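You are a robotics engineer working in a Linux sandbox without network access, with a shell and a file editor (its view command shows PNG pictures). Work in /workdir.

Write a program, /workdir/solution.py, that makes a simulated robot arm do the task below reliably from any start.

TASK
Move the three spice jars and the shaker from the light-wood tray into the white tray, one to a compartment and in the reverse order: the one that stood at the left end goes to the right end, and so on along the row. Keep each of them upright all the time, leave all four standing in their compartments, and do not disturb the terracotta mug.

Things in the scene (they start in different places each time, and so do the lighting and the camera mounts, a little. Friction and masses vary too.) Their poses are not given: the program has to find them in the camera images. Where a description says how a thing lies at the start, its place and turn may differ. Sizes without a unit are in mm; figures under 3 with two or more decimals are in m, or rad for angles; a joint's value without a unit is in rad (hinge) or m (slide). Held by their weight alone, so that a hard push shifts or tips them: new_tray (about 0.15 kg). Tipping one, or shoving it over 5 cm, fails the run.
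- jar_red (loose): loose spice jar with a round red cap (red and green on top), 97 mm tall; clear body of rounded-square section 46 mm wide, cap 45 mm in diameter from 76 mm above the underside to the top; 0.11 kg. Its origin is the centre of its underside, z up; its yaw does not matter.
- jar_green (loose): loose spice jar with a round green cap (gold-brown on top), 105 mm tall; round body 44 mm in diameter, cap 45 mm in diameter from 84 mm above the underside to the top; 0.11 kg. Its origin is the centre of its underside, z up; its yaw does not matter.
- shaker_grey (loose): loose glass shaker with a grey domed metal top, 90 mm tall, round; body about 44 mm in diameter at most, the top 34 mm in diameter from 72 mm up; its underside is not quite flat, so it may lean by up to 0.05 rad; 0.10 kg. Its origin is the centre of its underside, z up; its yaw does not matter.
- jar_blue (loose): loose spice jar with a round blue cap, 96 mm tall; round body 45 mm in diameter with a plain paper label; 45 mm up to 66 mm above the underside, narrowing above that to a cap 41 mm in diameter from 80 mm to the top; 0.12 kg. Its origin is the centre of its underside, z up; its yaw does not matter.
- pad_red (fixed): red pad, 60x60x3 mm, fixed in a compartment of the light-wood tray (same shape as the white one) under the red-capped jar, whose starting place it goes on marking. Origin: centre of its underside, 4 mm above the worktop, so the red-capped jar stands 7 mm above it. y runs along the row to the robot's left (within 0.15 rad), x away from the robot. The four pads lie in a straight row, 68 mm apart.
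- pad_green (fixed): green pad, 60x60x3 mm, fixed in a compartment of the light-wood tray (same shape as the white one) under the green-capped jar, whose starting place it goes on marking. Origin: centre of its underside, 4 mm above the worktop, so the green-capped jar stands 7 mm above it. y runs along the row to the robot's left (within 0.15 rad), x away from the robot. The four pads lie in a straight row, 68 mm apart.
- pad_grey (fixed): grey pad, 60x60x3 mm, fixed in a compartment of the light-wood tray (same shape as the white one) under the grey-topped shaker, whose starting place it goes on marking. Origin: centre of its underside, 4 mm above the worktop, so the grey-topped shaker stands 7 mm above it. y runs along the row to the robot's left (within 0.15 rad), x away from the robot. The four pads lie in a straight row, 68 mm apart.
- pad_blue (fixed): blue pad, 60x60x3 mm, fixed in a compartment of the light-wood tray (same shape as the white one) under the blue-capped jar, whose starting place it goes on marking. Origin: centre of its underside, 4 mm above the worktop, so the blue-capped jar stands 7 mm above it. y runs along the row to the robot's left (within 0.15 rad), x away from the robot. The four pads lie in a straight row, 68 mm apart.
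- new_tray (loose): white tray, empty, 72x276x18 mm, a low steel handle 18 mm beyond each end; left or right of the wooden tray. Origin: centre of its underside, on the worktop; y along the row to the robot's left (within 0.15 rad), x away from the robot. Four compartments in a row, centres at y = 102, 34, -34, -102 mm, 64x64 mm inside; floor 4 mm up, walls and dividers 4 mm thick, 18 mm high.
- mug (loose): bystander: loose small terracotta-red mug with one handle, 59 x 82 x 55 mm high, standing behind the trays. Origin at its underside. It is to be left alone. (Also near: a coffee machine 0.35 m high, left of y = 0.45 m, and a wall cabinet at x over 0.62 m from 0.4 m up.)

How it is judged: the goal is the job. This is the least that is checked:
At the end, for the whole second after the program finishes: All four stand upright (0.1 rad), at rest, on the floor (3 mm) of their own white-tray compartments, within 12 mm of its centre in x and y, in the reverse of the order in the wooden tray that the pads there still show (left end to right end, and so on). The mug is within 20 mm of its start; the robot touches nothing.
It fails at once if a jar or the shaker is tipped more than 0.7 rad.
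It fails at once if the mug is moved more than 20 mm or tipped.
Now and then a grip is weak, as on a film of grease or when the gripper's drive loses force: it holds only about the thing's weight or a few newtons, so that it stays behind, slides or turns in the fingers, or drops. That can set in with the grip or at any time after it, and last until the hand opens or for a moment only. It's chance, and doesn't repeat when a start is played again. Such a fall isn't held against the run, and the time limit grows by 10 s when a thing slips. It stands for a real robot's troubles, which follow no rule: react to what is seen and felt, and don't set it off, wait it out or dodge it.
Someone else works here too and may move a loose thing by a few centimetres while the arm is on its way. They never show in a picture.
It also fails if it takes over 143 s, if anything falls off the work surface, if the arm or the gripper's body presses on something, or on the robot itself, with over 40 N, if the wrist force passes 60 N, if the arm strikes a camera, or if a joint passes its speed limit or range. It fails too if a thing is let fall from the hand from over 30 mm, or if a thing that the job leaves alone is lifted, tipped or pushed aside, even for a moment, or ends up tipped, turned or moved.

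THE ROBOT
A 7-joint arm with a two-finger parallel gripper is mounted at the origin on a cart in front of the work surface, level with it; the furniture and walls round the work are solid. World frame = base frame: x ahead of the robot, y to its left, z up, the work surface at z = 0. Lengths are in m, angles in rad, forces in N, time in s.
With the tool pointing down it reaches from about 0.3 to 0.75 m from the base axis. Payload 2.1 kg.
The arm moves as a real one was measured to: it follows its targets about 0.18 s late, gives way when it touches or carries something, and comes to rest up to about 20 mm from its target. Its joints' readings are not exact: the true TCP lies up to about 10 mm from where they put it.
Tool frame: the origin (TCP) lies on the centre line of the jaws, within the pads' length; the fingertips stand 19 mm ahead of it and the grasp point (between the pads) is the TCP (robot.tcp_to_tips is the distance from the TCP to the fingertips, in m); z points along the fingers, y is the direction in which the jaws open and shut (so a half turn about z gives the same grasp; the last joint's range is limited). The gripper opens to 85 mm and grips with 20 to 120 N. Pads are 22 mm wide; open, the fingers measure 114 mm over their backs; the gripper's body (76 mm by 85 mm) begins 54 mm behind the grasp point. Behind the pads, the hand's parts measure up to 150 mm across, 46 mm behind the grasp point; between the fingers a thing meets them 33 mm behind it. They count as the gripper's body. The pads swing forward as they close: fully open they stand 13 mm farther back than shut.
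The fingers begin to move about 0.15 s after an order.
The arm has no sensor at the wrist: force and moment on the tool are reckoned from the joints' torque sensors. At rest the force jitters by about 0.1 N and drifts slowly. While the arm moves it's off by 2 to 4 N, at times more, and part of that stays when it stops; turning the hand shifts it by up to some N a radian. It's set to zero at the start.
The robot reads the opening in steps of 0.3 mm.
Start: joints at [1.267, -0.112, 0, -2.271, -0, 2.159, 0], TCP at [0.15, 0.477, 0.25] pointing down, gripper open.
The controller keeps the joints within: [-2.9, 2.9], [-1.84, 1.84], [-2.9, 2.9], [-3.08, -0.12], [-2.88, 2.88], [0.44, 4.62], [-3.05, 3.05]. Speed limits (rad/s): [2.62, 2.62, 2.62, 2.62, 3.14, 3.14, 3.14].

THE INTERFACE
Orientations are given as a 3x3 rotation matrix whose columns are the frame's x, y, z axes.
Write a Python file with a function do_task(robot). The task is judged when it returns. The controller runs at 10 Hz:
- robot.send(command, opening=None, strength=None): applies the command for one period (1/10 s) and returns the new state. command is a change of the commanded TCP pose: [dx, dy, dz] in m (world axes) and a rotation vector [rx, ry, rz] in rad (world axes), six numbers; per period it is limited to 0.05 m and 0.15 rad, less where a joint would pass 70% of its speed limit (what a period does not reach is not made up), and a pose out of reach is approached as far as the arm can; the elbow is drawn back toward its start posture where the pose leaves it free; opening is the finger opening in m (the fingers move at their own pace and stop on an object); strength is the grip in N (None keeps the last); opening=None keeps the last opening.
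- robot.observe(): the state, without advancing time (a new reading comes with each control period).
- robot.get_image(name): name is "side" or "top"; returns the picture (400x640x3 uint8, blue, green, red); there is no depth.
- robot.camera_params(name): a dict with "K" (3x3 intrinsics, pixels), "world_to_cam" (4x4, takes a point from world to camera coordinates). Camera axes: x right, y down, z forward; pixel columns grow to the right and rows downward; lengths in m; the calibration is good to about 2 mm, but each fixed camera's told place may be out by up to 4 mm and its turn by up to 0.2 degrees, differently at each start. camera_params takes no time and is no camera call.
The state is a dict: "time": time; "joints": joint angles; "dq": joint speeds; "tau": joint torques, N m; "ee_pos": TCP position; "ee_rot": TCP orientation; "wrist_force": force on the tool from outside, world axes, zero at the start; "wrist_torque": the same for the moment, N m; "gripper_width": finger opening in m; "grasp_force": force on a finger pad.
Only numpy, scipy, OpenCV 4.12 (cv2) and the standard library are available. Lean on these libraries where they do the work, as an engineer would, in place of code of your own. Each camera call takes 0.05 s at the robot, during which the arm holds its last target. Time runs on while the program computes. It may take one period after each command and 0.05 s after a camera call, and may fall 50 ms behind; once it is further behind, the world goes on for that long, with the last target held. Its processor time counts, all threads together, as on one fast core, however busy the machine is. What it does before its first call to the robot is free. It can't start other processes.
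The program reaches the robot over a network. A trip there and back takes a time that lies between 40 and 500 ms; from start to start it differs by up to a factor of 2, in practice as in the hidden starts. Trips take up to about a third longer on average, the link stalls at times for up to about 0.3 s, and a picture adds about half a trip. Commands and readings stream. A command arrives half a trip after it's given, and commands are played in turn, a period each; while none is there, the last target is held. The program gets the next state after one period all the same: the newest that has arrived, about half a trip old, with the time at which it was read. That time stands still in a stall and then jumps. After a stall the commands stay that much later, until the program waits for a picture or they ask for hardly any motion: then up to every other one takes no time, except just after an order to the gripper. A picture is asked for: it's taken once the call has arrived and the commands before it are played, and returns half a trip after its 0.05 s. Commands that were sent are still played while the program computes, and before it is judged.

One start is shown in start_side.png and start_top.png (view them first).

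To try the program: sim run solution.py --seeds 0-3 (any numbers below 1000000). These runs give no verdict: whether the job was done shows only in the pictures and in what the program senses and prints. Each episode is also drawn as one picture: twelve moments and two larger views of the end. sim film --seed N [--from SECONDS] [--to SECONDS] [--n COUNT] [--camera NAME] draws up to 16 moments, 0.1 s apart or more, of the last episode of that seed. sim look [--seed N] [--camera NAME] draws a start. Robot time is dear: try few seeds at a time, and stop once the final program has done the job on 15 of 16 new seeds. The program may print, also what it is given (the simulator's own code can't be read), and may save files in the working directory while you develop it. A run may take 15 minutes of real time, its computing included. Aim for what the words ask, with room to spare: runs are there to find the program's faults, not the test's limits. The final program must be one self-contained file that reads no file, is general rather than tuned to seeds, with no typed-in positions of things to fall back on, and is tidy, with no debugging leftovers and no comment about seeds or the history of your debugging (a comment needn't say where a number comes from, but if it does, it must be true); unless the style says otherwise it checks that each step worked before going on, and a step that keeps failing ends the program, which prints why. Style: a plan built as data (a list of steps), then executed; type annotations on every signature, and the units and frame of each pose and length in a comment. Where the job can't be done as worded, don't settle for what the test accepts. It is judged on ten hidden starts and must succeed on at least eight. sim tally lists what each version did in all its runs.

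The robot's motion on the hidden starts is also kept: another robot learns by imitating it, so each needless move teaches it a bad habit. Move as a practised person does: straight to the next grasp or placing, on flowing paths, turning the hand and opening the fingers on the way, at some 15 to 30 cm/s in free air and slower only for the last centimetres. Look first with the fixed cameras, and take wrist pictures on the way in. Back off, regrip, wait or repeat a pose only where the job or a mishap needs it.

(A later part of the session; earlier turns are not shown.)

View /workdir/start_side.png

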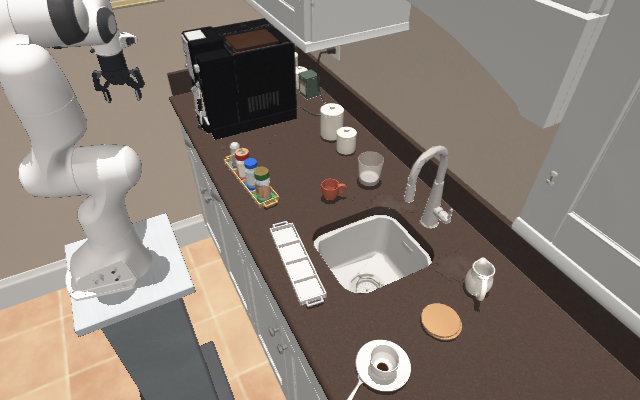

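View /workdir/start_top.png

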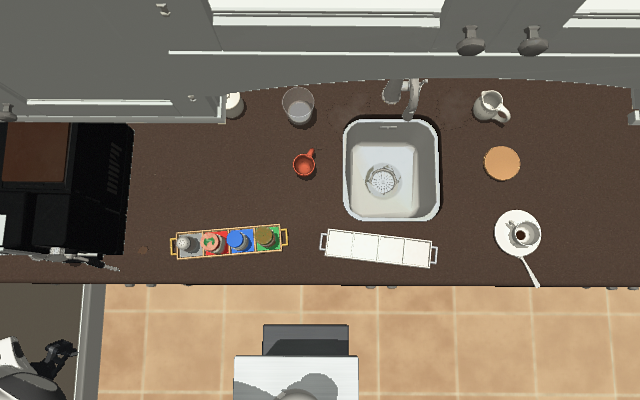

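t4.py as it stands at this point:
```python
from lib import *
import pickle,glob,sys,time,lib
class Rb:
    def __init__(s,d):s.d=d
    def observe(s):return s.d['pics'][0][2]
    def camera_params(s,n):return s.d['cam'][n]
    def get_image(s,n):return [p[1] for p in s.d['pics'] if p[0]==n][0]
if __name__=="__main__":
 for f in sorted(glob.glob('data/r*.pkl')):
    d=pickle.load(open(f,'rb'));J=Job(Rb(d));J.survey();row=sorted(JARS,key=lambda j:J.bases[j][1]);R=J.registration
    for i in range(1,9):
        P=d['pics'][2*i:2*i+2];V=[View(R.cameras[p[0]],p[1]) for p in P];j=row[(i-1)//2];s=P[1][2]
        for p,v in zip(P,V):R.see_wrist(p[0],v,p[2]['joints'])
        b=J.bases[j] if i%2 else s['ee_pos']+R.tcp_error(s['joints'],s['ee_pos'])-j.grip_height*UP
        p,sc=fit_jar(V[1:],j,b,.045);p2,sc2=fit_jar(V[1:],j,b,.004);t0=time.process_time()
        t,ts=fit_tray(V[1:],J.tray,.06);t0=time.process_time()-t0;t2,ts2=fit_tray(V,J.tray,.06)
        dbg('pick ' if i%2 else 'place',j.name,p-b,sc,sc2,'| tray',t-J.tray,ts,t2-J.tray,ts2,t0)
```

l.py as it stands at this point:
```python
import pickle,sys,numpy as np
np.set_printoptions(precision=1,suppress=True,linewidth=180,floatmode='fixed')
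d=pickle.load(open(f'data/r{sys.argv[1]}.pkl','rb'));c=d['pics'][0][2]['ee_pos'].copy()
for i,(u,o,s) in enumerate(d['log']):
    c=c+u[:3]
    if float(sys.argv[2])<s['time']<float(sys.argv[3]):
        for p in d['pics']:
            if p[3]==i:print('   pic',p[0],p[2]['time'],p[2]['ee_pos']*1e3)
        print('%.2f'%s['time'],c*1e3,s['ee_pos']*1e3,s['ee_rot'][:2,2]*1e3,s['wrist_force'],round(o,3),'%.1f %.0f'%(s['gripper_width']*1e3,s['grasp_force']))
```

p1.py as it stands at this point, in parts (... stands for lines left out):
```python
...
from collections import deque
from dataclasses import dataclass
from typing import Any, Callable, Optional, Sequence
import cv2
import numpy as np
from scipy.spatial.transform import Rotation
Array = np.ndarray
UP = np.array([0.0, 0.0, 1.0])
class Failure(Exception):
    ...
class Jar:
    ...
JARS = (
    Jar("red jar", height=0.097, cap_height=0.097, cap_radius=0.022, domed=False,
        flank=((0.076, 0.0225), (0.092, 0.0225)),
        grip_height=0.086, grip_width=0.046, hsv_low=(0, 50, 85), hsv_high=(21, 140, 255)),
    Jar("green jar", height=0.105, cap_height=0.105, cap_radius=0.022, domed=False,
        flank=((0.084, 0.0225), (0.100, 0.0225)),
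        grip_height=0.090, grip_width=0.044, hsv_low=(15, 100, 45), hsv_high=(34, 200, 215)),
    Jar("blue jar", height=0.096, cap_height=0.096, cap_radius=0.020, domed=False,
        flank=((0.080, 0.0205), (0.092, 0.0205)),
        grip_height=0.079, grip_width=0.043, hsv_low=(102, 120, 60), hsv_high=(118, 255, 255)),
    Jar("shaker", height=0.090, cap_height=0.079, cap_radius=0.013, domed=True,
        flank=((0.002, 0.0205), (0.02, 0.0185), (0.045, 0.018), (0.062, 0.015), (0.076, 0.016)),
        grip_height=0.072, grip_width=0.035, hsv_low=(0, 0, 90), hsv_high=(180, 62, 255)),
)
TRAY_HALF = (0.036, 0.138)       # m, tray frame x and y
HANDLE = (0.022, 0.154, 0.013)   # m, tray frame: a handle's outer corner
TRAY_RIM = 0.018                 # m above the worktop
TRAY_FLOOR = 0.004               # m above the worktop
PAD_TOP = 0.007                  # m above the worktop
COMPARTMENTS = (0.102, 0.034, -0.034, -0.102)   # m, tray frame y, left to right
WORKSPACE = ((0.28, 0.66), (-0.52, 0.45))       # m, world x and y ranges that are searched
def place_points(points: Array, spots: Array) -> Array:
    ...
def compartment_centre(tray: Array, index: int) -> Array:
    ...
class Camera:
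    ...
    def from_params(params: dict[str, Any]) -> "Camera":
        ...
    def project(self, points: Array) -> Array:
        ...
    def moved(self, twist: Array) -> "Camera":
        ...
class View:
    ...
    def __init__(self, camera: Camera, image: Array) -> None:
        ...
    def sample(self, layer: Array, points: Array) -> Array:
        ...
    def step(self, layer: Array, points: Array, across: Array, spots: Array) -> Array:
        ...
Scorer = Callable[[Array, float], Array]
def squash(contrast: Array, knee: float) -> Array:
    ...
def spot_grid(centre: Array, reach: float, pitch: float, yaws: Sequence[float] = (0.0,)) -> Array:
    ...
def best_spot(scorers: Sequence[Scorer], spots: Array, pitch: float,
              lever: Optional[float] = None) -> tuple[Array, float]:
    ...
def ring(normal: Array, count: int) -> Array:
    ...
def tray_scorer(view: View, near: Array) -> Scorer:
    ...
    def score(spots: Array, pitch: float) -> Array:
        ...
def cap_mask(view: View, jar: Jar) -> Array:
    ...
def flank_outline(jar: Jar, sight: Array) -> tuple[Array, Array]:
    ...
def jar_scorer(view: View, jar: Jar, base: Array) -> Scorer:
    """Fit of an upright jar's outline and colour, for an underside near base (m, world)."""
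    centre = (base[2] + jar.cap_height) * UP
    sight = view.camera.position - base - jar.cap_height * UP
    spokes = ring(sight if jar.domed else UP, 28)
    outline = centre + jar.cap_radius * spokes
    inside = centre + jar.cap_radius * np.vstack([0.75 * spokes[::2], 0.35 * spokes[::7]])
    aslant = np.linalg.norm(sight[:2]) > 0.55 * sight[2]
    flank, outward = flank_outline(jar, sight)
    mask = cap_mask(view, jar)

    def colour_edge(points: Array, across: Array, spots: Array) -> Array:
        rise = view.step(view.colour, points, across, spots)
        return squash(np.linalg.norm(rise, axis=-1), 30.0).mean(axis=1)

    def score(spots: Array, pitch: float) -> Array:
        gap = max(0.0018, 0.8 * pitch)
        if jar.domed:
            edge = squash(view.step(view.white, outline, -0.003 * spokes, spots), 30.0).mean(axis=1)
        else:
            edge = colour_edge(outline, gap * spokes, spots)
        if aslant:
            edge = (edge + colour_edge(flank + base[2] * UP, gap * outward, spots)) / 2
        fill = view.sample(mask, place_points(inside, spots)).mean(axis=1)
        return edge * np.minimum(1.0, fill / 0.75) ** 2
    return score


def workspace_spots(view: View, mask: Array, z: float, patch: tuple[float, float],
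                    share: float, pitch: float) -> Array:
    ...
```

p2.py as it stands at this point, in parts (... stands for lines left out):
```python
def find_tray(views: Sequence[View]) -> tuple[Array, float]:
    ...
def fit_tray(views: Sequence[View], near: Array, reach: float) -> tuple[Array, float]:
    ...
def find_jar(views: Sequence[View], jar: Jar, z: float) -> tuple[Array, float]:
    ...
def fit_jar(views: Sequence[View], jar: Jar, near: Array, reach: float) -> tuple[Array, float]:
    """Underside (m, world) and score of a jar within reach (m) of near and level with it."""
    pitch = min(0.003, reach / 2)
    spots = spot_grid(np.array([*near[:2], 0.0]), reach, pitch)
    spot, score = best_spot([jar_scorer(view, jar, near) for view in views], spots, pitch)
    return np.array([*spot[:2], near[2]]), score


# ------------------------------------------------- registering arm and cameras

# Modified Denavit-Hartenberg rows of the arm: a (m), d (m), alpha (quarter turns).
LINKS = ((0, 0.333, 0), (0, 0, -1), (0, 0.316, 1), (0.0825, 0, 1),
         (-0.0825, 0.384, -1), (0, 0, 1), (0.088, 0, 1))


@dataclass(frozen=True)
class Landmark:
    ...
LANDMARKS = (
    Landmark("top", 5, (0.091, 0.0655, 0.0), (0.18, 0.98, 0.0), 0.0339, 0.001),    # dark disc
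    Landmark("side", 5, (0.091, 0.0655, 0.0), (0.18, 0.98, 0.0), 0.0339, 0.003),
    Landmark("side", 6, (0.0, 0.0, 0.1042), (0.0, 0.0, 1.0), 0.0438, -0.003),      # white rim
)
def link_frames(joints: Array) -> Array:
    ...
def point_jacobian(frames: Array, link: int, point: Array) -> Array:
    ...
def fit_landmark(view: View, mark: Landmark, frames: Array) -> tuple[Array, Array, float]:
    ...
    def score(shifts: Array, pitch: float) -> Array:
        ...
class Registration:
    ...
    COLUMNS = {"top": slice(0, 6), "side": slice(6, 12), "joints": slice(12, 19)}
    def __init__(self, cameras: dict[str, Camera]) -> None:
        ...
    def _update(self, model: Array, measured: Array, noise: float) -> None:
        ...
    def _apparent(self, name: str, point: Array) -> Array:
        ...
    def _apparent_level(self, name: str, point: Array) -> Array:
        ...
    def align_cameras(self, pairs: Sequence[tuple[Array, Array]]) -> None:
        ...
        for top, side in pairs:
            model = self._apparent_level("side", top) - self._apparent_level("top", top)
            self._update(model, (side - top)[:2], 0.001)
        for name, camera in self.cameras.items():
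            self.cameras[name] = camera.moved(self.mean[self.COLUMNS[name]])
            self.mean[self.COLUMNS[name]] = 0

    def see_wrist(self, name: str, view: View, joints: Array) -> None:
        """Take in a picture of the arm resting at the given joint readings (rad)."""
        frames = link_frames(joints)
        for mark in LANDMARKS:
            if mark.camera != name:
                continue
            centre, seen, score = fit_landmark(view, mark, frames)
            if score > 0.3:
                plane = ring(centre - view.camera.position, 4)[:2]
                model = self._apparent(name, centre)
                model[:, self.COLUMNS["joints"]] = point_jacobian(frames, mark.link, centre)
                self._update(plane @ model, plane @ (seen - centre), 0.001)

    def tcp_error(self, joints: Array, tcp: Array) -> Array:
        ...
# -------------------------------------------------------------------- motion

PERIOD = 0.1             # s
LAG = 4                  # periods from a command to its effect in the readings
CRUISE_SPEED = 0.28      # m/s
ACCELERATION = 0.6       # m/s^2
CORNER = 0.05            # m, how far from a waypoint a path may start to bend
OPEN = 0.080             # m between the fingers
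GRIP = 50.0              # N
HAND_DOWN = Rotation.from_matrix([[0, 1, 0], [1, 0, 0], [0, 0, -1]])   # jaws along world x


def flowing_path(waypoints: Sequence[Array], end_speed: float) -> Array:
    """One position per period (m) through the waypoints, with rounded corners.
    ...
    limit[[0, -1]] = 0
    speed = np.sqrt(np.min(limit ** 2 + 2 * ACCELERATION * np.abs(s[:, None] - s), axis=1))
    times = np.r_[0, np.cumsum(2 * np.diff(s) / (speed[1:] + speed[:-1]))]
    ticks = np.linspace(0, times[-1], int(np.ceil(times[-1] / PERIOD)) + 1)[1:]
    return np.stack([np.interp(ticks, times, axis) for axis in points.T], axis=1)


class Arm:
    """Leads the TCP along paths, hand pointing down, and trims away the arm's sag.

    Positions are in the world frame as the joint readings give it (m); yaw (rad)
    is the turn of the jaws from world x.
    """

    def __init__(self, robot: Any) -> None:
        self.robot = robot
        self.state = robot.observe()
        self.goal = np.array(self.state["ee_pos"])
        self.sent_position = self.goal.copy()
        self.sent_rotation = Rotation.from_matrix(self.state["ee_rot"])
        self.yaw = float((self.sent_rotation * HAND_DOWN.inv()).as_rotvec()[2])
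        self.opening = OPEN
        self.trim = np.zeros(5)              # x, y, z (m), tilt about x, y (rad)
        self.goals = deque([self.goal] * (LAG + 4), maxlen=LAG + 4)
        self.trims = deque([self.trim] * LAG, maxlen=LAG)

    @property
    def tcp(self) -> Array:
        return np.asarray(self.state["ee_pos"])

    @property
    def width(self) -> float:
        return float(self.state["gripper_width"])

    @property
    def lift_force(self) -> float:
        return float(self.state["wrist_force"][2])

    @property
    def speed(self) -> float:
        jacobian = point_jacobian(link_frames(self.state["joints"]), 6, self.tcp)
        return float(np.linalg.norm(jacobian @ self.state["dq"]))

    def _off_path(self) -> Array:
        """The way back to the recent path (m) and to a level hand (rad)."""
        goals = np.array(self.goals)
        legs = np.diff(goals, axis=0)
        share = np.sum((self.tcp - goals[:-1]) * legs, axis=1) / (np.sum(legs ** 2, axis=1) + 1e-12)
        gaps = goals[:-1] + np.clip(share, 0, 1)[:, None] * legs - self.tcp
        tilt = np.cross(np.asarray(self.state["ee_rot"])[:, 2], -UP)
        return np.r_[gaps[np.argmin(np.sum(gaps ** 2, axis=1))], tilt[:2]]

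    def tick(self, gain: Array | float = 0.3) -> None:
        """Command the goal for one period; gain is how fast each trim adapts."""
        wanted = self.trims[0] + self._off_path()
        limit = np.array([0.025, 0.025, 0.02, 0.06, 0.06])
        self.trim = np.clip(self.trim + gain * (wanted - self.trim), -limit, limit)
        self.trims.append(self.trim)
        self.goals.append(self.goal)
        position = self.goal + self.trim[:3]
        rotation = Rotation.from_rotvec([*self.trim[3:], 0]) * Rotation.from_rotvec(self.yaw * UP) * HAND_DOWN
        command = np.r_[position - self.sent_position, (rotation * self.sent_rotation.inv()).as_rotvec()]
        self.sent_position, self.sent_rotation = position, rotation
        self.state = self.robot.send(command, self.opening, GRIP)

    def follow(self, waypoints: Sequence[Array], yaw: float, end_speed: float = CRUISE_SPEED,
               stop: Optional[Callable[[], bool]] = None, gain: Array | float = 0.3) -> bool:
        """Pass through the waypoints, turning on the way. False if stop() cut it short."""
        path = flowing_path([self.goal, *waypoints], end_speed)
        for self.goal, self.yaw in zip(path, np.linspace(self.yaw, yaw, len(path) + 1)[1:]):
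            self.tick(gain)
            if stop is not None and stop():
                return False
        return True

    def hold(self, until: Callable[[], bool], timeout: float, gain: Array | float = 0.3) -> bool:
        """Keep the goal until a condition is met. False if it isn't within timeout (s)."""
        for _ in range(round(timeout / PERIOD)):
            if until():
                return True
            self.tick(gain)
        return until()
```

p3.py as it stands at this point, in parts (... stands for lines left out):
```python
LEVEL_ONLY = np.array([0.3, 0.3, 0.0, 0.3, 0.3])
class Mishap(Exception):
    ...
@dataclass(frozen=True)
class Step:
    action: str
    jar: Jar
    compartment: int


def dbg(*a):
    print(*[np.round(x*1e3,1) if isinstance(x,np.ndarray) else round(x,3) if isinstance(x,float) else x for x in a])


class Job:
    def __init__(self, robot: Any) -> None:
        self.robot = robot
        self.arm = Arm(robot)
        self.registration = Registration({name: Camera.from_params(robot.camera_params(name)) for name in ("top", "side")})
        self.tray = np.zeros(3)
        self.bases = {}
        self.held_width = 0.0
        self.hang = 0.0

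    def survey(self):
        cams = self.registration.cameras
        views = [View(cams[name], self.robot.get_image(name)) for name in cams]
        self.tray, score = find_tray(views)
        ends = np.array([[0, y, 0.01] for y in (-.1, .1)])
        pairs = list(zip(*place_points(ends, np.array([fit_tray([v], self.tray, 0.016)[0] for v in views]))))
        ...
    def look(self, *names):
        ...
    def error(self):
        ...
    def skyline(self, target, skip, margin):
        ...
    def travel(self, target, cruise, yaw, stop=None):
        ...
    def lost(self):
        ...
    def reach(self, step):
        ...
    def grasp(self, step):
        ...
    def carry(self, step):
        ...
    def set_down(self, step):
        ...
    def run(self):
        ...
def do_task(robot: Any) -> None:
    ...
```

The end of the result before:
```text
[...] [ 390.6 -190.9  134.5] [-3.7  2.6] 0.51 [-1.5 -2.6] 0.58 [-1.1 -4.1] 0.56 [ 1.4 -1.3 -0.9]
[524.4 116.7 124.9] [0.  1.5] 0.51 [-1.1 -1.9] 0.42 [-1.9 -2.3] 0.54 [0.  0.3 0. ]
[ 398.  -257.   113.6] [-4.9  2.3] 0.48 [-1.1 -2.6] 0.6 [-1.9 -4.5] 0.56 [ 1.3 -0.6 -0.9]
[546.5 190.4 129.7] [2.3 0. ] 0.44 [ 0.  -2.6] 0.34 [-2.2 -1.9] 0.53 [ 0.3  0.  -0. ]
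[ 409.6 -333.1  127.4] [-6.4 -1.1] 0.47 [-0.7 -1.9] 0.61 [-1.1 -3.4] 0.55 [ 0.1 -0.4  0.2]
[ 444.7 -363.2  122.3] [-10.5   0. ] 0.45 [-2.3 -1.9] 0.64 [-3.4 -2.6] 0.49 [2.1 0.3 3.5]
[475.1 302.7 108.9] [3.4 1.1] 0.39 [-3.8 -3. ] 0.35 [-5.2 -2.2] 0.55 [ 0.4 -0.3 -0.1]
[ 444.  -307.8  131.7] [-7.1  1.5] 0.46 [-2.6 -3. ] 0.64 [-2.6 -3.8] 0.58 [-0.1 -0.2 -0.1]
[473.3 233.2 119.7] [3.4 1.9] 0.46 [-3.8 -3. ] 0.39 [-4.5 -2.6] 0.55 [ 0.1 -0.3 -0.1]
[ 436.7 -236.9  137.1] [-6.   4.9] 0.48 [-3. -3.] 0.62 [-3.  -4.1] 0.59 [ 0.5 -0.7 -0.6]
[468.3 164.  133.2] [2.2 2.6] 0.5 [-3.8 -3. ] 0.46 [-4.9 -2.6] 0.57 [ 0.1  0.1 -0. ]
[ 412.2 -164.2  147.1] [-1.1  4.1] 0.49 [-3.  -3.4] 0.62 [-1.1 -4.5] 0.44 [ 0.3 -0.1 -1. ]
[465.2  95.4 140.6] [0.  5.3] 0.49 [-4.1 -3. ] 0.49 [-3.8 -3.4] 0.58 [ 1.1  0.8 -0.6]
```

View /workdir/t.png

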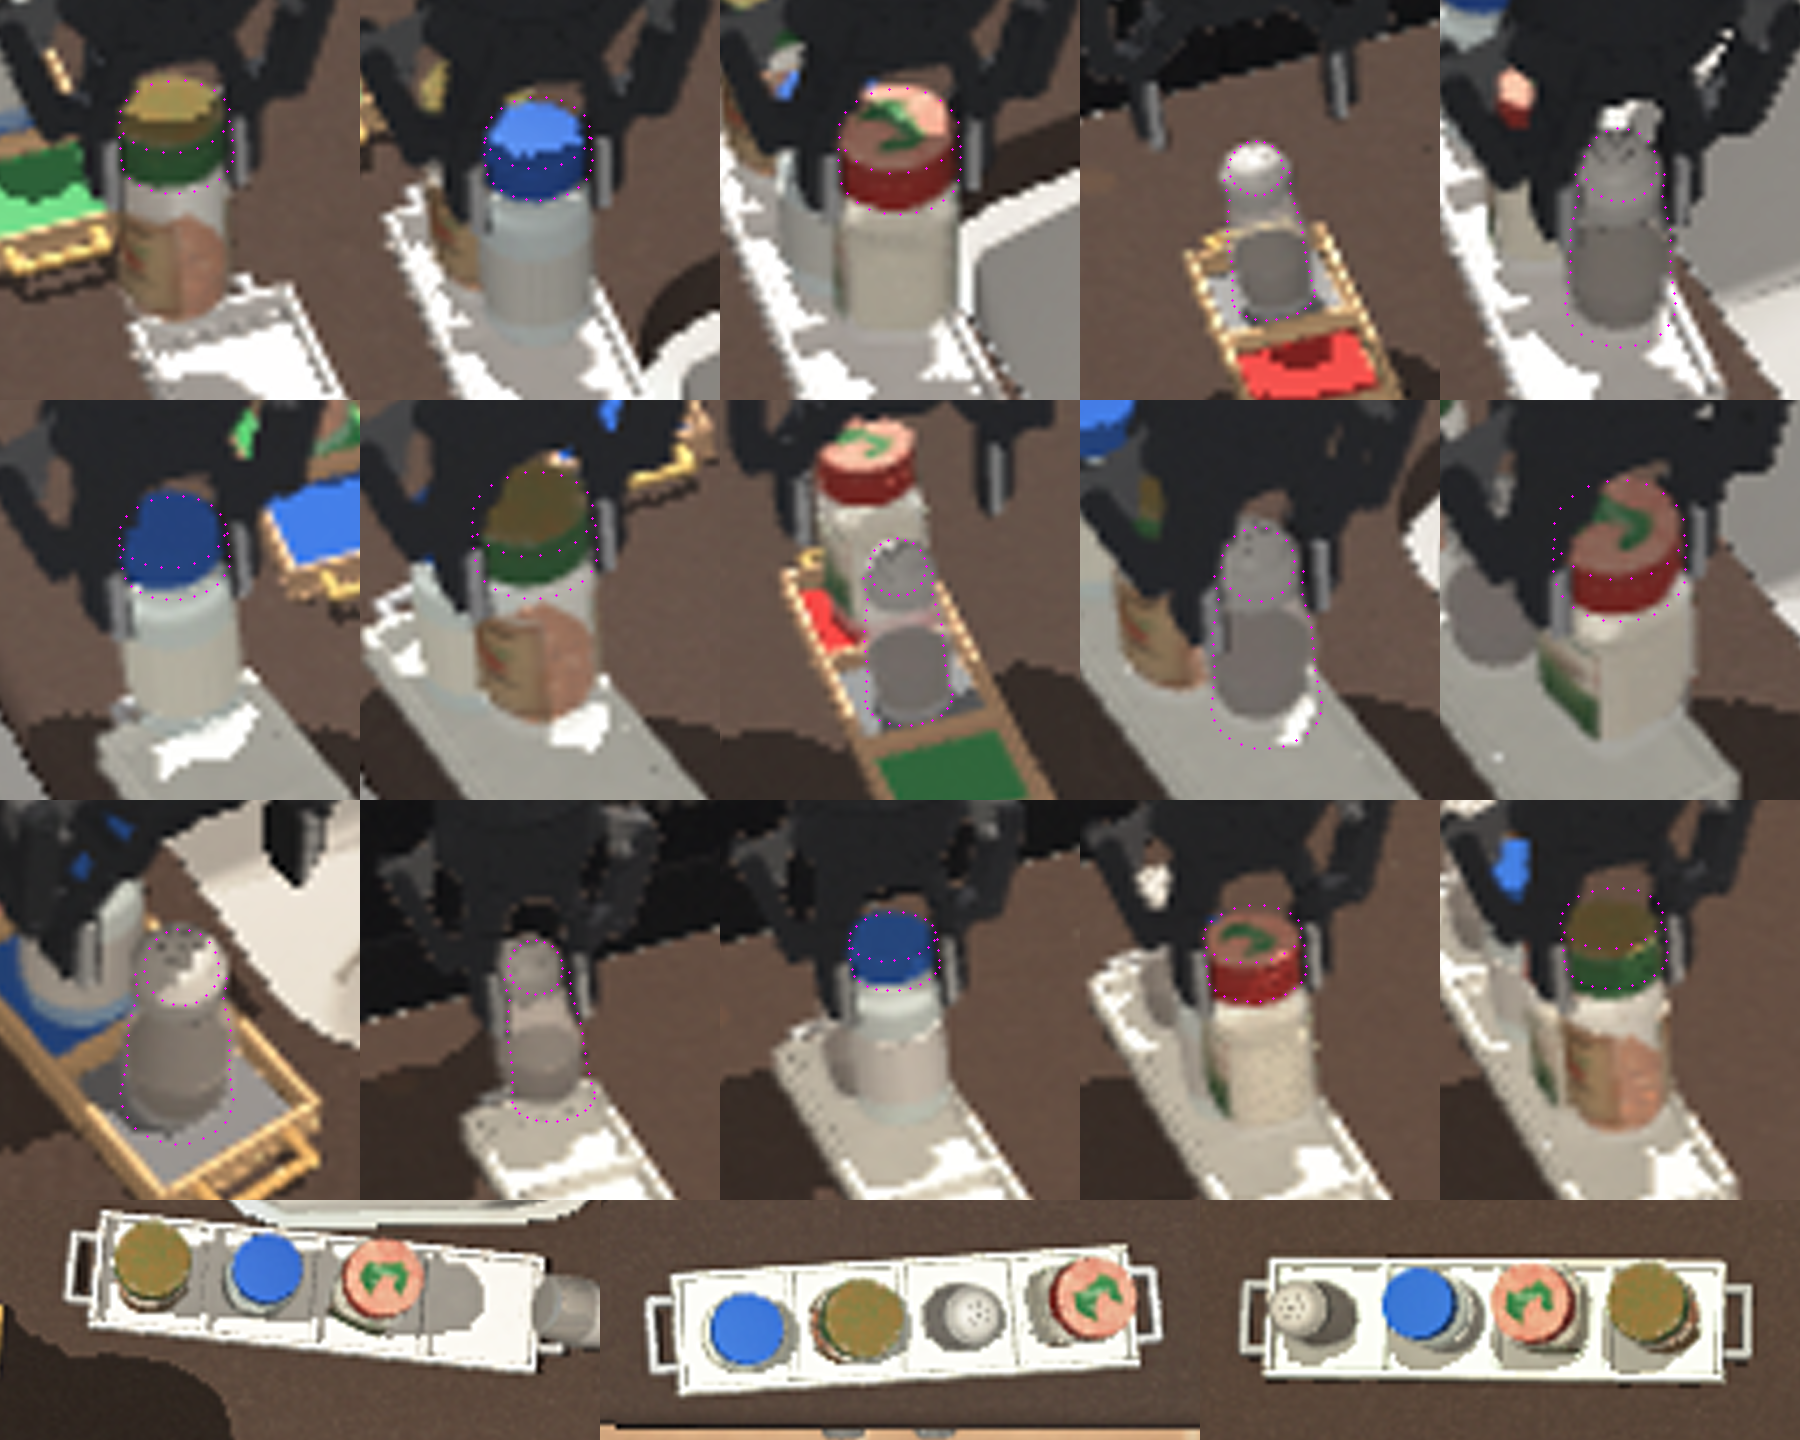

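```bash
cd /workdir; cat > t6.py <<'E'
from t4 import *
d=pickle.load(open('data/r16291578.pkl','rb'));J=Job(Rb(d));J.survey();R=J.registration
d=pickle.load(open(glob.glob('data/e*')[0],'rb'))
for P in d['pics']:
    o=[]
    for m in LANDMARKS:
        v=View(R.cameras[m.camera],P[m.camera]);c,e,sc=fit_landmark(v,m,link_frames(P['s']['joints']));o+=[v.camera.rotation[:2]@(e-c),round(sc,2)]
    dbg(P['s']['ee_pos'],*o)
E
python3 t6.py; python3 l.py 16291578 3.6 5; python3 l.py 16291578 47.2 48.6
```

```text
red jar [541.8 196.5   7. ] 0.767 0.688
green jar [518.   56.3   7. ] 0.651 0.629
blue jar [509.  -10.7   7. ] 0.726 0.698
shaker [521.8 121.9   7. ] 0.631 0.483
tray [ 396.3 -222.2   68.2] 0.599
[149.4 476.7 247.2] [-18.8 -18.8] 0.0 [-18.8 -18.7] 0.0 [ 1.5 -2.6] 0.29
[302.  302.3 217.2] [-1.1  0.8] 0.46 [ 1.1 -4.9] 0.33 [-1.9 -1.5] 0.34
[375.  247.1 158.4] [-1.1  1.5] 0.46 [ 0.  -3.4] 0.34 [-0.8 -2.6] 0.43
[381.9 121.6 157.1] [-1.1  1.1] 0.49 [-0.4 -3.4] 0.41 [-1.1 -3. ] 0.56
[382.5  -0.  156.7] [-1.5  1.5] 0.5 [-1.5 -3.4] 0.48 [-1.5 -3.8] 0.55
[ 372.9 -145.8  159.8] [-2.2  1.5] 0.51 [-1.1 -3. ] 0.57 [ 0.4 -3.7] 0.52
[ 376.2 -296.3  157.6] [-3.4  1.1] 0.48 [-0.4 -2.2] 0.6 [-0.4 -4.1] 0.56
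[ 381.  -298.5  237.7] [-3.  0.] 0.51 [ 0.4 -1.9] 0.58 [ 0.  -3.7] 0.55
[372.5 198.4 238.7] [-1.9  1.1] 0.5 [ 0.4 -3.4] 0.46 [-0.  -2.3] 0.55
[375.9 200.3  87.2] [-0.8  1.9] 0.49 [-1.1 -3. ] 0.43 [-4.1 -1.9] 0.52
[376.  200.2  87.2] [-1.1  2.2] 0.48 [-0.7 -3.4] 0.4 [-4.1 -1.9] 0.52
3.65 [515.9  -3.2 130.9] [492.7   1.0 163.5] [8.2 3.3] [-1.2  0.6  0.1] 0.08 80.0 0
3.78 [516.4  -3.1 131.6] [502.0  -5.8 149.2] [ 2.3 -8.9] [-0.9 -0.6  0.8] 0.08 80.0 0
3.87 [517.2  -4.4 131.6] [504.4  -5.4 139.7] [ -2.8 -17.1] [-1.7  0.0 -0.3] 0.08 80.0 0
3.98 [517.5  -5.5 131.2] [505.6  -3.1 130.4] [ -9.9 -26.5] [-1.3  0.5 -0.7] 0.08 80.0 0
4.09 [517.5  -6.9 131.9] [506.7  -1.2 127.0] [-14.0 -29.9] [-1.6  1.5 -0.5] 0.08 80.0 0
   pic top 4.475 [511.2  -6.5 128.9]
   pic side 4.7833 [511.2  -7.0 128.7]
4.97 [516.0  -7.0 130.1] [511.2  -6.5 128.7] [ -8.2 -19.1] [-1.6  0.4 -0.9] 0.08 80.0 0
47.25 [ 415.5 -334.3  130.5] [ 401.3 -323.8  141.4] [ -4.2 -20.3] [-2.1  0.9 -1.1] 0.0 44.9 51
47.38 [ 415.5 -335.1  130.4] [ 403.8 -322.8  125.7] [-17.6 -18.2] [-2.2  0.6 -1.9] 0.0 44.9 51
47.45 [ 415.1 -336.1  131.0] [ 405.2 -323.3  123.0] [-20.9 -17.2] [-2.2  0.8 -2.0] 0.0 44.9 51
47.58 [ 414.6 -337.0  132.3] [ 408.3 -326.1  124.0] [-16.7 -19.4] [-2.4  0.9 -2.0] 0.0 44.9 51
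   pic top 48.0 [ 409.5 -332.6  127.2]
   pic side 48.3667 [ 409.6 -333.1  127.4]
48.56 [ 412.8 -334.9  129.3] [ 409.7 -332.9  127.4] [  1.1 -11.8] [-2.1  0.2 -1.4] 0.0 44.9 51
```

```bash
cd /workdir; python3 - <<'E'
s=open('p1.py').read()
s=s.replace("((0.002, 0.0205), (0.02, 0.0185), (0.045","((0.005, 0.019), (0.045")
a=s.index("    def colour_edge");b=s.index("        fill = view")
s=s[:a]+'''    # In shadow a flat top doesn't stand out from the cap's side, so that edge counts for less.
    weights = np.where(aslant & (spokes @ sight > 0), 0.3, 1.0)

    def colour_edge(points: Array, across: Array, spots: Array) -> Array:
        return squash(np.linalg.norm(view.step(view.colour, points, across, spots), axis=-1), 30.0)

    def score(spots: Array, pitch: float) -> Array:
        gap = max(0.0018, 0.8 * pitch)
        if jar.domed:
            edge = squash(view.step(view.white, outline, -0.003 * spokes, spots), 30.0)
            edge = np.maximum(edge, -0.5 * edge).mean(axis=1)
        else:
            edge = np.average(colour_edge(outline, gap * spokes, spots), axis=1, weights=weights)
        if aslant:
            edge = (edge + colour_edge(flank + base[2] * UP, gap * outward, spots).mean(axis=1)) / 2
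'''+s[b:]
s=s.replace("    mask = cap_mask(view, jar)\n\n    # In","    mask = cap_mask(view, jar)\n    # In")
open('p1.py','w').write(s)

s=open('p2.py').read()
s=s.replace("0.0655","0.0685").replace("0.1042","0.1012")
s=s.replace('''

# ------------------------------------------------- registering''','''

def fit_slide(view: View, jar: Jar, base: Array) -> float:
    """How far (m) a held jar hangs below the expected underside, base (m, world)."""
    slides = np.arange(-0.004, 0.036, 0.002)
    spots = spot_grid(np.array([*base[:2], 0.0]), 0.0015, 0.0015)
    scores = np.array([jar_scorer(view, jar, base - slide * UP)(spots, 0.0015).max() for slide in slides])
    unmoved = scores[slides < 0.005].max()
    return float(slides[scores.argmax()]) if scores.max() > 1.15 * unmoved else 0.0


# ------------------------------------------------- registering''')
s=s.replace('''joints: Array) -> None:
        """Take in a picture of the arm resting at the given joint readings (rad)."""''','''joints: Array, blur: float) -> None:
        """Take in a picture of the arm, taken within blur (m) of the joint readings (rad)."""''').replace("plane @ (seen - centre), 0.001)","plane @ (seen - centre), np.hypot(0.001, blur))")
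a=s.index("class Arm:")
s=s[:a]+'''class Arm:
    """Leads the TCP along paths, hand pointing down, and trims away the arm's sag.

    Positions are in the world frame as the joint readings give it (m); yaw (rad)
    is the turn of the jaws from world x.
    """

    def __init__(self, robot: Any) -> None:
        self.robot = robot
        self.state = robot.observe()
        self.goal = self.sent_position = self.tcp
        self.sent_rotation = Rotation.from_matrix(self.state["ee_rot"])
        self.yaw = float((self.sent_rotation * HAND_DOWN.inv()).as_rotvec()[2])
        self.opening = OPEN
        self.goals = deque([self.goal] * (LAG + 4), maxlen=LAG + 4)
        self.trims = deque([np.zeros(3)] * LAG, maxlen=LAG)      # m, added to the goal

    @property
    def tcp(self) -> Array:
        return np.array(self.state["ee_pos"])

    @property
    def pointing(self) -> Array:
        return np.array(self.state["ee_rot"])[:, 2]

    @property
    def width(self) -> float:
        return float(self.state["gripper_width"])

    @property
    def grip(self) -> float:
        return float(self.state["grasp_force"])

    @property
    def upward_force(self) -> float:
        return float(self.state["wrist_force"][2])

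    @property
    def velocity(self) -> Array:
        return point_jacobian(link_frames(self.state["joints"]), 6, self.tcp) @ self.state["dq"]

    def _off_path(self) -> Array:
        """The shortest way (m) from the TCP to the path of the last few goals."""
        goals = np.array(self.goals)
        legs = np.diff(goals, axis=0)
        share = np.sum((self.tcp - goals[:-1]) * legs, axis=1) / (np.sum(legs ** 2, axis=1) + 1e-12)
        gaps = goals[:-1] + np.clip(share, 0, 1)[:, None] * legs - self.tcp
        return gaps[np.argmin(np.sum(gaps ** 2, axis=1))]

    def tick(self, gain: Array | float) -> None:
        """Command the goal for one period; gain is how fast the trim adapts along each axis."""
        trim = self.trims[-1] + gain * (self.trims[0] + self._off_path() - self.trims[-1])
        self.trims.append(np.clip(trim, -MAX_TRIM, MAX_TRIM))
        self.goals.append(self.goal)
        position = self.goal + self.trims[-1]
        rotation = Rotation.from_rotvec(self.yaw * UP) * HAND_DOWN
        command = np.r_[position - self.sent_position, (rotation * self.sent_rotation.inv()).as_rotvec()]
        self.sent_position, self.sent_rotation = position, rotation
        self.state = self.robot.send(command, self.opening, GRIP)

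    def rebase(self) -> None:
        """Take the resting TCP as the goal, and its offset from the command as the trim."""
        trim = np.clip(self.sent_position - self.tcp, -MAX_TRIM, MAX_TRIM)
        self.goal = self.sent_position - trim
        self.goals.extend([self.goal] * len(self.goals))
        self.trims.extend([trim] * len(self.trims))

    def follow(self, waypoints: Sequence[Array], yaw: float, gain: Array | float,
               end_speed: float = CRUISE_SPEED, stop: Optional[Callable[[], bool]] = None) -> bool:
        """Pass through the waypoints, turning on the way. False if stop() cut it short."""
        path = flowing_path([self.goal, *waypoints], end_speed)
        turn = np.clip((yaw - self.yaw) / len(path), -0.1, 0.1)
        for point in path:
            self.goal = point
            self.yaw += turn
            self.tick(gain)
            if stop is not None and stop():
                return False
        return True

    def hold(self, until: Callable[[], bool], timeout: float, gain: float = 0.0) -> bool:
        """Keep the goal until a condition is met. False if it isn't within timeout (s)."""
        for _ in range(round(timeout / PERIOD)):
            if until():
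                return True
            self.tick(gain)
        return until()
'''
s=s.replace("OPEN = 0.080 ","MAX_TRIM = 0.025         # m\nOPEN = 0.080 ")
open('p2.py','w').write(s)
E
cat > p3.py <<'E'


# ------------------------------------------------------------------- the job

ATTEMPTS = 4             # tries at moving one jar
SEEN = 0.5               # least score of a jar or an empty tray that is plainly in view
TRAVEL_GAIN = 0.1        # trim gains, per period
FINE_GAIN = 0.3
LEVEL_GAIN = np.array([FINE_GAIN, FINE_GAIN, 0.0])
HOVER = 0.03             # m, TCP above a jar before the grasp
HAND_CLEARANCE = 0.055   # m, TCP of the empty hand above the jars it passes
JAR_CLEARANCE = 0.03     # m, underside of the carried jar above what it passes
WITHDRAWN_X = 0.30       # m, world: from here the arm leaves the top camera's view free
NUDGES = ((0.0, 0.0), (0.0, 0.007), (0.0, -0.007), (0.006, 0.0), (-0.006, 0.0))   # m, world xy


class Mishap(Exception):
    """A step did not work, but the jar can be fetched again."""


@dataclass(frozen=True)
class Step:
    action: Callable[["Job", Jar, int], None]
    jar: Jar
    compartment: int     # index into COMPARTMENTS


class Job:
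    """What is known of the scene, and the steps that act on it."""

    def __init__(self, robot: Any) -> None:
        self.robot = robot
        self.arm = Arm(robot)
        self.registration = Registration(
            {name: Camera.from_params(robot.camera_params(name)) for name in ("top", "side")})
        self.views: dict[str, View] = {}     # the latest pictures
        self.tray = np.zeros(3)              # spot of the white tray
        self.bases: dict[Jar, Array] = {}    # m, world: centre of each jar's underside
        self.row_yaw = 0.0                   # rad, of the row in the wooden tray
        self.held_width = 0.0                # m, finger opening on the held jar
        self.hang = 0.0                      # m, from the TCP down to the held jar's underside

    # Looking

    def survey(self) -> None:
        """Find the tray and the jars, and make the two cameras agree on them."""
        cameras = self.registration.cameras
        views = top, side = [View(cameras[name], self.robot.get_image(name)) for name in cameras]
        tray, _ = find_tray(views)
        fits = [fit_tray([view], tray, 0.016) for view in views]
        if fits[0][1] < SEEN:
            raise Failure("the white tray is not to be seen")
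        ends = np.array([[0.0, y, TRAY_RIM / 2] for y in (COMPARTMENTS[0], COMPARTMENTS[-1])])
        pairs = list(zip(*place_points(ends, np.array([spot for spot, _ in fits]))))
        for jar in JARS:
            self.bases[jar], score = find_jar([top], jar, PAD_TOP)
            if score < SEEN:
                raise Failure(f"the {jar.name} is not to be seen")
            aslant, score = fit_jar([side], jar, self.bases[jar], 0.018)
            if score > SEEN and not jar.domed:
                pairs.append((self.bases[jar] + jar.cap_height * UP, aslant + jar.cap_height * UP))
        self.registration.align_cameras(pairs)
        top.camera, side.camera = cameras.values()
        self.tray, _ = fit_tray(views, tray, 0.012)
        for jar in JARS:
            self.bases[jar], _ = fit_jar(views, jar, self.bases[jar], 0.009)
        row = sorted(self.bases.values(), key=lambda base: base[1])
        self.row_yaw = float(np.arctan2(row[0][0] - row[-1][0], row[-1][1] - row[0][1]))

    def look(self, *names: str) -> None:
        """Let the arm catch up, take pictures, and learn from them where the hand is."""
        arm = self.arm
        arm.hold(lambda: False, 0.3)
        self.views = {}
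        for name in names:
            image = self.robot.get_image(name)
            arm.state = self.robot.observe()
            blur = 0.1 * float(np.linalg.norm(arm.velocity)) + (0.0 if self.views else 0.001)
            self.views[name] = View(self.registration.cameras[name], image)
            self.registration.see_wrist(name, self.views[name], arm.state["joints"], blur)

    def tcp_error(self) -> Array:
        """From the TCP as read to the TCP as seen (m, world)."""
        return self.registration.tcp_error(self.arm.state["joints"], self.arm.tcp)

    def held_base(self) -> Array:
        """The held jar's underside (m, world)."""
        return self.arm.tcp + self.tcp_error() + self.hang * self.arm.pointing

    def track_tray(self) -> None:
        """Follow the tray if the latest pictures show that it has been moved."""
        views = list(self.views.values())
        spot, score = fit_tray(views, self.tray, 0.003)
        far_spot, far_score = fit_tray(views, self.tray, 0.06)
        if far_score > 1.1 * score:
            spot, score = far_spot, far_score
        if score > 0.22 and np.linalg.norm((spot - self.tray) * [1, 1, COMPARTMENTS[0]]) > 0.0025:
            self.tray = spot

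    def spot_jar(self, jar: Jar, near: Array) -> bool:
        """Note where a jar stands if a latest picture plainly shows it by near (m, world)."""
        fits = [fit_jar([view], jar, near, 0.015) for view in self.views.values()]
        base, score = max(fits, key=lambda fit: fit[1])
        if score > SEEN:
            self.bases[jar] = base
        return score > SEEN

    def seat(self, compartment: int) -> Array:
        """The middle of a compartment's floor (m, world)."""
        return np.array([*compartment_centre(self.tray, compartment), TRAY_FLOOR])

    def is_seated(self, jar: Jar, compartment: int) -> bool:
        return bool(np.abs(self.bases[jar] - self.seat(compartment))[:2].max() < 0.011)

    # Moving

    def skyline(self, target: Array, margin: float, skip: Optional[Jar] = None) -> float:
        """Height (m) of what stands within margin (m) of the way to the target (m, world)."""
        way = np.linspace((self.arm.goal + self.tcp_error())[:2], target[:2], 100)
        tops = [base[2] + jar.height for jar, base in self.bases.items()
                if jar != skip and np.linalg.norm(way - base[:2], axis=1).min() < margin]
        return max([TRAY_RIM + 0.015, *tops])

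    def travel(self, target: Array, cruise: float, yaw: float,
               stop: Optional[Callable[[], bool]] = None) -> bool:
        """Swing the TCP to the target (m, world) in an arch of height cruise (m)."""
        error = self.tcp_error()
        target, cruise = target - error, cruise - error[2]
        corners = [np.array([*end[:2], cruise]) for end in (self.arm.goal, target) if end[2] < cruise - 0.002]
        if np.linalg.norm((target - self.arm.goal)[:2]) < 0.012:
            corners = []
        return self.arm.follow([*corners, target], yaw, TRAVEL_GAIN, stop=stop)

    def lost(self) -> bool:
        """Whether the fingers have closed on past the jar."""
        return self.arm.width < self.held_width - 0.012

    def let_go(self) -> None:
        """Open the fingers and wait until they are off the jar."""
        self.arm.opening = OPEN
        if not self.arm.hold(lambda: self.arm.width > min(self.held_width + 0.002, 0.07), 2.0):
            raise Failure("the fingers do not open")

    def stand_aside(self, y: float) -> None:
        """Draw the hand up and back to world y (m), and look."""
        target = np.array([WITHDRAWN_X, y, 0.18])
        self.travel(target, target[2], self.arm.yaw)
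        self.look("top")
        self.track_tray()

    # The steps

    def reach(self, jar: Jar, compartment: int) -> None:
        """Bring the open hand over the jar and check that the jar is still there."""
        base = self.bases[jar]
        hover = base + (jar.height + HOVER) * UP
        self.travel(hover, self.skyline(hover, 0.1) + HAND_CLEARANCE, self.row_yaw)
        self.look(*(("side", "top") if compartment == 0 else ("side",)))
        _, score = fit_jar([self.views["side"]], jar, base, 0.003)
        far_base, far_score = fit_jar([self.views["side"]], jar, base, 0.05)
        if far_score > max(SEEN, 1.3 * score):
            self.bases[jar] = far_base
        elif score < 0.25:
            raise Mishap("it is not where it was")

    def approach(self, target: Array) -> list[Array]:
        """Waypoints from rest down to a TCP target (m, world, as read), lining up first."""
        self.arm.rebase()
        if np.linalg.norm((target - self.arm.goal)[:2]) > 0.012:
            return [np.array([*target[:2], self.arm.goal[2]]), target]
        return [np.array([*target[:2], 0.6 * self.arm.goal[2] + 0.4 * target[2]]), target]

    def grasp(self, jar: Jar, compartment: int) -> None:
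        """Lower the fingers round the jar's top, close them and check the grip."""
        arm = self.arm
        target = self.bases[jar] + jar.grip_height * UP - self.tcp_error()
        limit = arm.upward_force + 10.0
        if not arm.follow(self.approach(target), arm.yaw, FINE_GAIN, 0.07, lambda: arm.upward_force > limit):
            raise Mishap("the hand met something on the way down")
        arm.hold(lambda: bool(np.all(np.abs(arm.tcp - target) < [0.003, 0.003, 0.02])), 1.0, FINE_GAIN)
        arm.opening = 0.0
        firm = arm.hold(lambda: arm.grip > GRIP / 2 or arm.width < 0.02, 1.5, 0.15)
        self.held_width = arm.width
        self.hang = float((arm.tcp + self.tcp_error() - self.bases[jar])[2])
        if abs(arm.width - jar.grip_width) > 0.01:
            raise Mishap(f"the fingers closed to {arm.width * 1000:.0f} mm")
        if not firm:
            raise Mishap("the grip is weak")

    def carry(self, jar: Jar, compartment: int) -> None:
        """Carry the jar over its compartment, and check on the grip and the tray."""
        hover = np.array([*self.seat(compartment)[:2], TRAY_RIM + 0.025 + self.hang])
        cruise = self.skyline(hover, 0.058, skip=jar) + JAR_CLEARANCE + self.hang
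        if self.travel(hover, cruise, self.tray[2], stop=self.lost):
            self.look(*(("side", "top") if compartment == 0 else ("side",)))
        if self.lost():
            raise Mishap("it slipped out of the fingers")
        self.track_tray()
        self.hang += fit_slide(self.views["side"], jar, self.held_base())

    def touch_down(self, seat: Array) -> None:
        """Lower the held jar towards a seat (m, world) until something bears it."""
        arm = self.arm
        target = seat - self.hang * arm.pointing - self.tcp_error()
        free = arm.upward_force

        def borne() -> bool:
            left = arm.tcp[2] - target[2]
            stalled = left < 0.003 and arm.velocity[2] > -0.005
            return stalled or left < -0.006 or arm.upward_force > free + 5.0 or self.lost()

        arm.follow(self.approach(target - 0.002 * UP), self.tray[2], LEVEL_GAIN, 0.04, borne)
        while not borne() and arm.goal[2] > target[2] - 0.025:
            arm.goal = arm.goal - 0.001 * UP
            arm.tick(0.0)
        arm.goal = np.array([*arm.goal[:2], arm.tcp[2] - 0.002])
        if self.lost():
            raise Mishap("it slipped out of the fingers")

    def set_down(self, jar: Jar, compartment: int) -> None:
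        """Stand the jar in its compartment; let go only once it is down on the floor."""
        arm = self.arm
        on_floor = (TRAY_FLOOR + TRAY_RIM) / 2
        for nudge in NUDGES:
            self.touch_down(self.seat(compartment) + [*nudge, 0.0])
            if self.held_base()[2] > on_floor:
                self.look("side")
                self.hang += fit_slide(self.views["side"], jar, self.held_base())
            if self.held_base()[2] <= on_floor:
                self.bases[jar] = np.array([*self.held_base()[:2], TRAY_FLOOR])
                self.let_go()
                return
            arm.follow([arm.goal + 0.02 * UP], arm.yaw, 0.0)
            self.look("side", "top")
            self.track_tray()
        raise Failure(f"the {jar.name} keeps landing on the tray's rim")

    def withdraw(self, jar: Jar, compartment: int) -> None:
        """Take the hand away from the last jar, so that the whole tray is in view."""
        self.stand_aside(self.seat(len(COMPARTMENTS) - 1)[1] - 0.08)

    def verify(self, jar: Jar, compartment: int) -> None:
        """Check in the latest picture that the jar stands in its compartment."""
        if not (self.spot_jar(jar, self.seat(compartment)) and self.is_seated(jar, compartment)):
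            raise Mishap("it is not seen in its compartment")

    def recover(self, jar: Jar, compartment: int) -> None:
        """After a mishap, free the hand and find the jar again."""
        arm = self.arm
        self.let_go()
        clear = max(arm.goal[2], PAD_TOP + jar.height + HOVER)
        arm.follow([np.array([*arm.goal[:2], clear])], arm.yaw, TRAVEL_GAIN)
        self.look("side")
        if self.spot_jar(jar, self.bases[jar]):
            return
        for y in (arm.goal[1] - np.copysign(0.25, arm.goal[1]), -np.copysign(0.35, arm.goal[1])):
            self.stand_aside(y)
            base, score = find_jar([self.views["top"]], jar, TRAY_FLOOR)
            if score > SEEN:
                self.bases[jar] = base
                return
        raise Failure(f"the {jar.name} is not standing anywhere in view")


def make_plan(moves: dict[Jar, int], pending: Sequence[Jar]) -> list[Step]:
    """The steps that move the pending jars to their compartments and then check all four."""
    transfer = (Job.reach, Job.grasp, Job.carry, Job.set_down)
    plan = [Step(action, jar, moves[jar]) for jar in pending for action in transfer]
    checks = [Step(Job.verify, jar, compartment) for jar, compartment in moves.items()]
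    return [*plan, Step(Job.withdraw, checks[-1].jar, checks[-1].compartment), *checks]


def execute(job: Job) -> None:
    job.survey()
    # Rightmost jar first, to the leftmost compartment: no jar then hides the work from the side camera.
    row = sorted(JARS, key=lambda jar: job.bases[jar][1])
    moves = {jar: compartment for compartment, jar in enumerate(row)}
    mishaps = dict.fromkeys(row, 0)
    plan = make_plan(moves, row)
    while plan:
        step = plan.pop(0)
        try:
            step.action(job, step.jar, step.compartment)
        except Mishap as mishap:
            print(f"{step.action.__name__}, {step.jar.name}: {mishap}")
            mishaps[step.jar] += 1
            job.recover(step.jar, step.compartment)
            if mishaps[step.jar] == ATTEMPTS:
                raise Failure(f"{ATTEMPTS} tries at the {step.jar.name} went wrong") from mishap
            plan = make_plan(moves, [jar for jar in row if not job.is_seated(jar, moves[jar])])


def do_task(robot: Any) -> None:
    cv2.setNumThreads(1)
    try:
        execute(Job(robot))
    except Failure as failure:
        print(f"Stopped: {failure}.")
    else:
        print("All four stand in the white tray, in reverse order.")
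E
python3 - <<'E'
s=open('rec.py').read()
s='''

def dbg(*a):
    print(*[np.round(x*1e3,1) if isinstance(x,np.ndarray) else round(float(x),3) if isinstance(x,(float,np.floating)) else x for x in a])
def _wrap(name,f):
    g=getattr(Job,name)
    def w(s,*a):
        try: return g(s,*a)
        finally: dbg("   %.1f"%s.arm.state["time"],name,*f(s,*a))
    w.__name__=name;setattr(Job,name,w)
_wrap("grasp",lambda s,j,c:(j.name,s.arm.tcp+s.tcp_error()-s.bases[j]-j.grip_height*UP,"err",s.tcp_error(),s.arm.width,s.hang))
_wrap("touch_down",lambda s,seat:(s.held_base()-seat,"err",s.tcp_error(),s.arm.width,s.hang,s.arm.upward_force))
_wrap("verify",lambda s,j,c:(j.name,s.bases[j]-s.seat(c),fit_jar([s.views["top"]],j,s.seat(c),.015)[1]))
_wrap("recover",lambda s,j,c:(j.name,s.bases[j]))
'''+s
open('rec.py','w').write(s)
E
cat > b.sh <<'E'
cat p1.py p2.py p3.py > solution.py; cat solution.py rec.py > dev.py; cp dev.py lib.py
E
sh b.sh; python3 t4.py | cut -c1-60; mkdir -p old; mv data/r* old; time sim run dev.py --seeds 2-5
```

```text
seed 2: ran (50.77 s, 0.66 s of it while the program computed)
  peaks (forces smoothed over 0.04 s; joint_speed as a share of its limit): {'wrist_N': 9.74, 'joint_speed': 0.23}; upsets: ['new_tray was moved 19 mm at 6.8 s']
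  printed:
       5.4 grasp green jar [2.6 0.3 2.7] err [-1.6  2.7 -0.3] 0.044 0.093
    carry, green jar: it slipped out of the fingers
       10.1 recover green jar [448.3  66.8   4. ]
       13.7 grasp green jar [1.5 0.  2.6] err [-1.7  2.5 -0.3] 0.044 0.093
       17.1 touch_down [-1.1 -1.7 -1.1] err [-1.2  3.2 -0.6] 0.044 0.093 -1.207
       21.4 grasp blue jar [-0.1  0.9  0.2] err [-1.9  2.8 -0.3] 0.042 0.079
       26.2 touch_down [ 1.   0.4 -0.4] err [-0.6  3.3 -0.2] 0.042 0.079 1.774
       31.0 grasp red jar [2.6 1.3 3. ] err [-2.1  2.8 -0.3] 0.045 0.089
       36.0 touch_down [-1.3  1.5  1.7] err [-0.2  3.5 -0.3] 0.045 0.089 -0.484
       41.2 grasp shaker [1.7 0.2 2.4] err [-2.3  2.8 -0.3] 0.034 0.074
       46.9 touch_down [1.2 2.1 0.7] err [ 0.1  3.7 -0.4] 0.033 0.074 3.282
       49.4 verify green jar [ 1.5 -0.4  0. ] 0.684
       49.4 verify blue jar [1.1 0.8 0. ] 0.761
       49.4 verify red jar [1.1 3.  0. ] 0.711
       49.4 verify shaker [0.7 2.3 0. ] 0.669
    All four stand in the white tray, in reverse order.
    REC 17533137
seed 3: ran (46.36 s, 0.61 s of it while the program computed)
  peaks (forces smoothed over 0.04 s; joint_speed as a share of its limit): {'wrist_N': 8.53, 'joint_speed': 0.64}; upsets: ['new_tray was moved 25 mm at 2.2 s']
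  printed:
       7.3 grasp shaker [ 0.9 -2.6  0.4] err [-0.4  5.  -0.3] 0.035 0.072
       13.9 touch_down [ 1.8 -3.9 -0.9] err [-3.4 -0.1 -1.8] 0.033 0.072 -0.387
       19.5 grasp green jar [ 2.3 -0.5  2.5] err [-1.3  3.2 -1.5] 0.044 0.092
       24.7 touch_down [-1.3 -1.7  1.5] err [-2.8  0.4 -1.3] 0.044 0.092 -1.193
       29.6 grasp blue jar [ 2.1 -0.5  2.8] err [-1.5  2.9 -1.2] 0.042 0.082
       34.3 touch_down [-3.4 -1.8  1.2] err [-2.6  0.7 -1.1] 0.042 0.082 -1.563
       38.9 grasp red jar [ 2.  -0.8  3.6] err [-1.6  2.5 -1. ] 0.044 0.09
       42.5 touch_down [-2.   2.3 -0.5] err [-2.2  1.2 -0.8] 0.044 0.09 5.135
       44.9 verify shaker [-0.4 -6.4  0. ] 0.522
       44.9 verify green jar [-4.5 -6.   0. ] 0.786
       44.9 verify blue jar [-4.5 -4.1  0. ] 0.781
       44.9 verify red jar [-2.2  1.5  0. ] 0.73
    All four stand in the white tray, in reverse order.
    REC 17507828
seed 4: ran (45.53 s, 0.6 s of it while the program computed)
  peaks (forces smoothed over 0.04 s; joint_speed as a share of its limit): {'wrist_N': 10.15, 'joint_speed': 0.23}
  printed:
       5.9 grasp red jar [2.1 0.7 3. ] err [-5.4 -0.9 -0.5] 0.044 0.089
       9.9 touch_down [-1.3 -0.2 -0.6] err [-4.7  0.7 -0.5] 0.044 0.089 2.329
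       14.3 grasp green jar [1.5 0.1 1.8] err [-5.3 -0.3 -0.6] 0.044 0.092
       19.4 touch_down [-1.   1.5  0.3] err [-4.3  0.9 -0.5] 0.044 0.092 0.651
       24.5 grasp shaker [3.6 0.4 3.9] err [-5.4 -0.5 -0.7] 0.033 0.076
       29.6 touch_down [-1.6  2.7  2.1] err [-4.   1.3 -0.7] 0.033 0.076 -1.43
       35.6 grasp blue jar [ 2.8 -0.9  2.6] err [-5.5 -0.7 -0.8] 0.042 0.082
       41.5 touch_down [-0.8  4.3  1.6] err [-4.   1.7 -0.9] 0.042 0.082 -0.914
       44.1 verify red jar [0.4 1.5 0. ] 0.676
       44.1 verify green jar [0.4 3.  0. ] 0.741
       44.1 verify shaker [-1.1  9.   0. ] 0.672
       44.1 verify blue jar [4.1 9.4 0. ] 0.78
    All four stand in the white tray, in reverse order.
    REC 17502306
seed 5: ran (50.48 s, 0.55 s of it while the program computed)
  peaks (forces smoothed over 0.04 s; joint_speed as a share of its limit): {'wrist_N': 8.56, 'joint_speed': 0.46}
  printed:
       7.8 grasp red jar [ 2.1 -2.9  3.4] err [-3.8  3.9  0. ] 0.046 0.089
       14.1 touch_down [-0.7 -5.7  1.9] err [-5.3 -1.  -1.7] 0.046 0.089 0.549
       20.1 grasp green jar [ 2.5 -0.2  1.9] err [-4.5  2.3 -1.3] 0.044 0.092
       25.8 touch_down [ 0.5 -4.  -0.2] err [-5.1 -0.6 -1.4] 0.044 0.092 1.913
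       31.8 grasp blue jar [ 3.3 -0.3  3.7] err [-4.6  1.9 -1.2] 0.041 0.083
       36.9 touch_down [-2.  -2.1 -0. ] err [-5.2 -0.3 -1.4] 0.041 0.083 1.978
       42.2 grasp shaker [-0.7  0.9  1.2] err [-4.8  1.6 -1.2] 0.033 0.073
       46.0 touch_down [-1.3 -0.3 -0.4] err [-5.2  0.1 -1.2] 0.033 0.073 4.848
       49.0 verify red jar [-1.9 -4.1  0. ] 0.739
       49.0 verify green jar [-1.9 -6.4  0. ] 0.737
       49.0 verify blue jar [-2.3 -4.1  0. ] 0.783
       49.0 verify shaker [-4.1 -4.5  0. ] 0.687
    All four stand in the white tray, in reverse order.
    REC 17509460
seed 2 drawn, picture: /workdir/pics/film_18_2.png
seed 3 drawn, picture: /workdir/pics/film_18_3.png
seed 4 drawn, picture: /workdir/pics/film_18_4.png
seed 5 drawn, picture: /workdir/pics/film_18_5.png
4 run
Traceback (most recent call last):
  File "/workdir/t4.py", line 13, in <module>
    for p,v in zip(P,V):R.see_wrist(p[0],v,p[2]['joints'])
                        ~~~~~~~~~~~^^^^^^^^^^^^^^^^^^^^^^^
TypeError: Registration.see_wrist() missing 1 required positional argument: 'blur'

real	1m42.936s
user	0m0.026s
sys	0m0.007s
```

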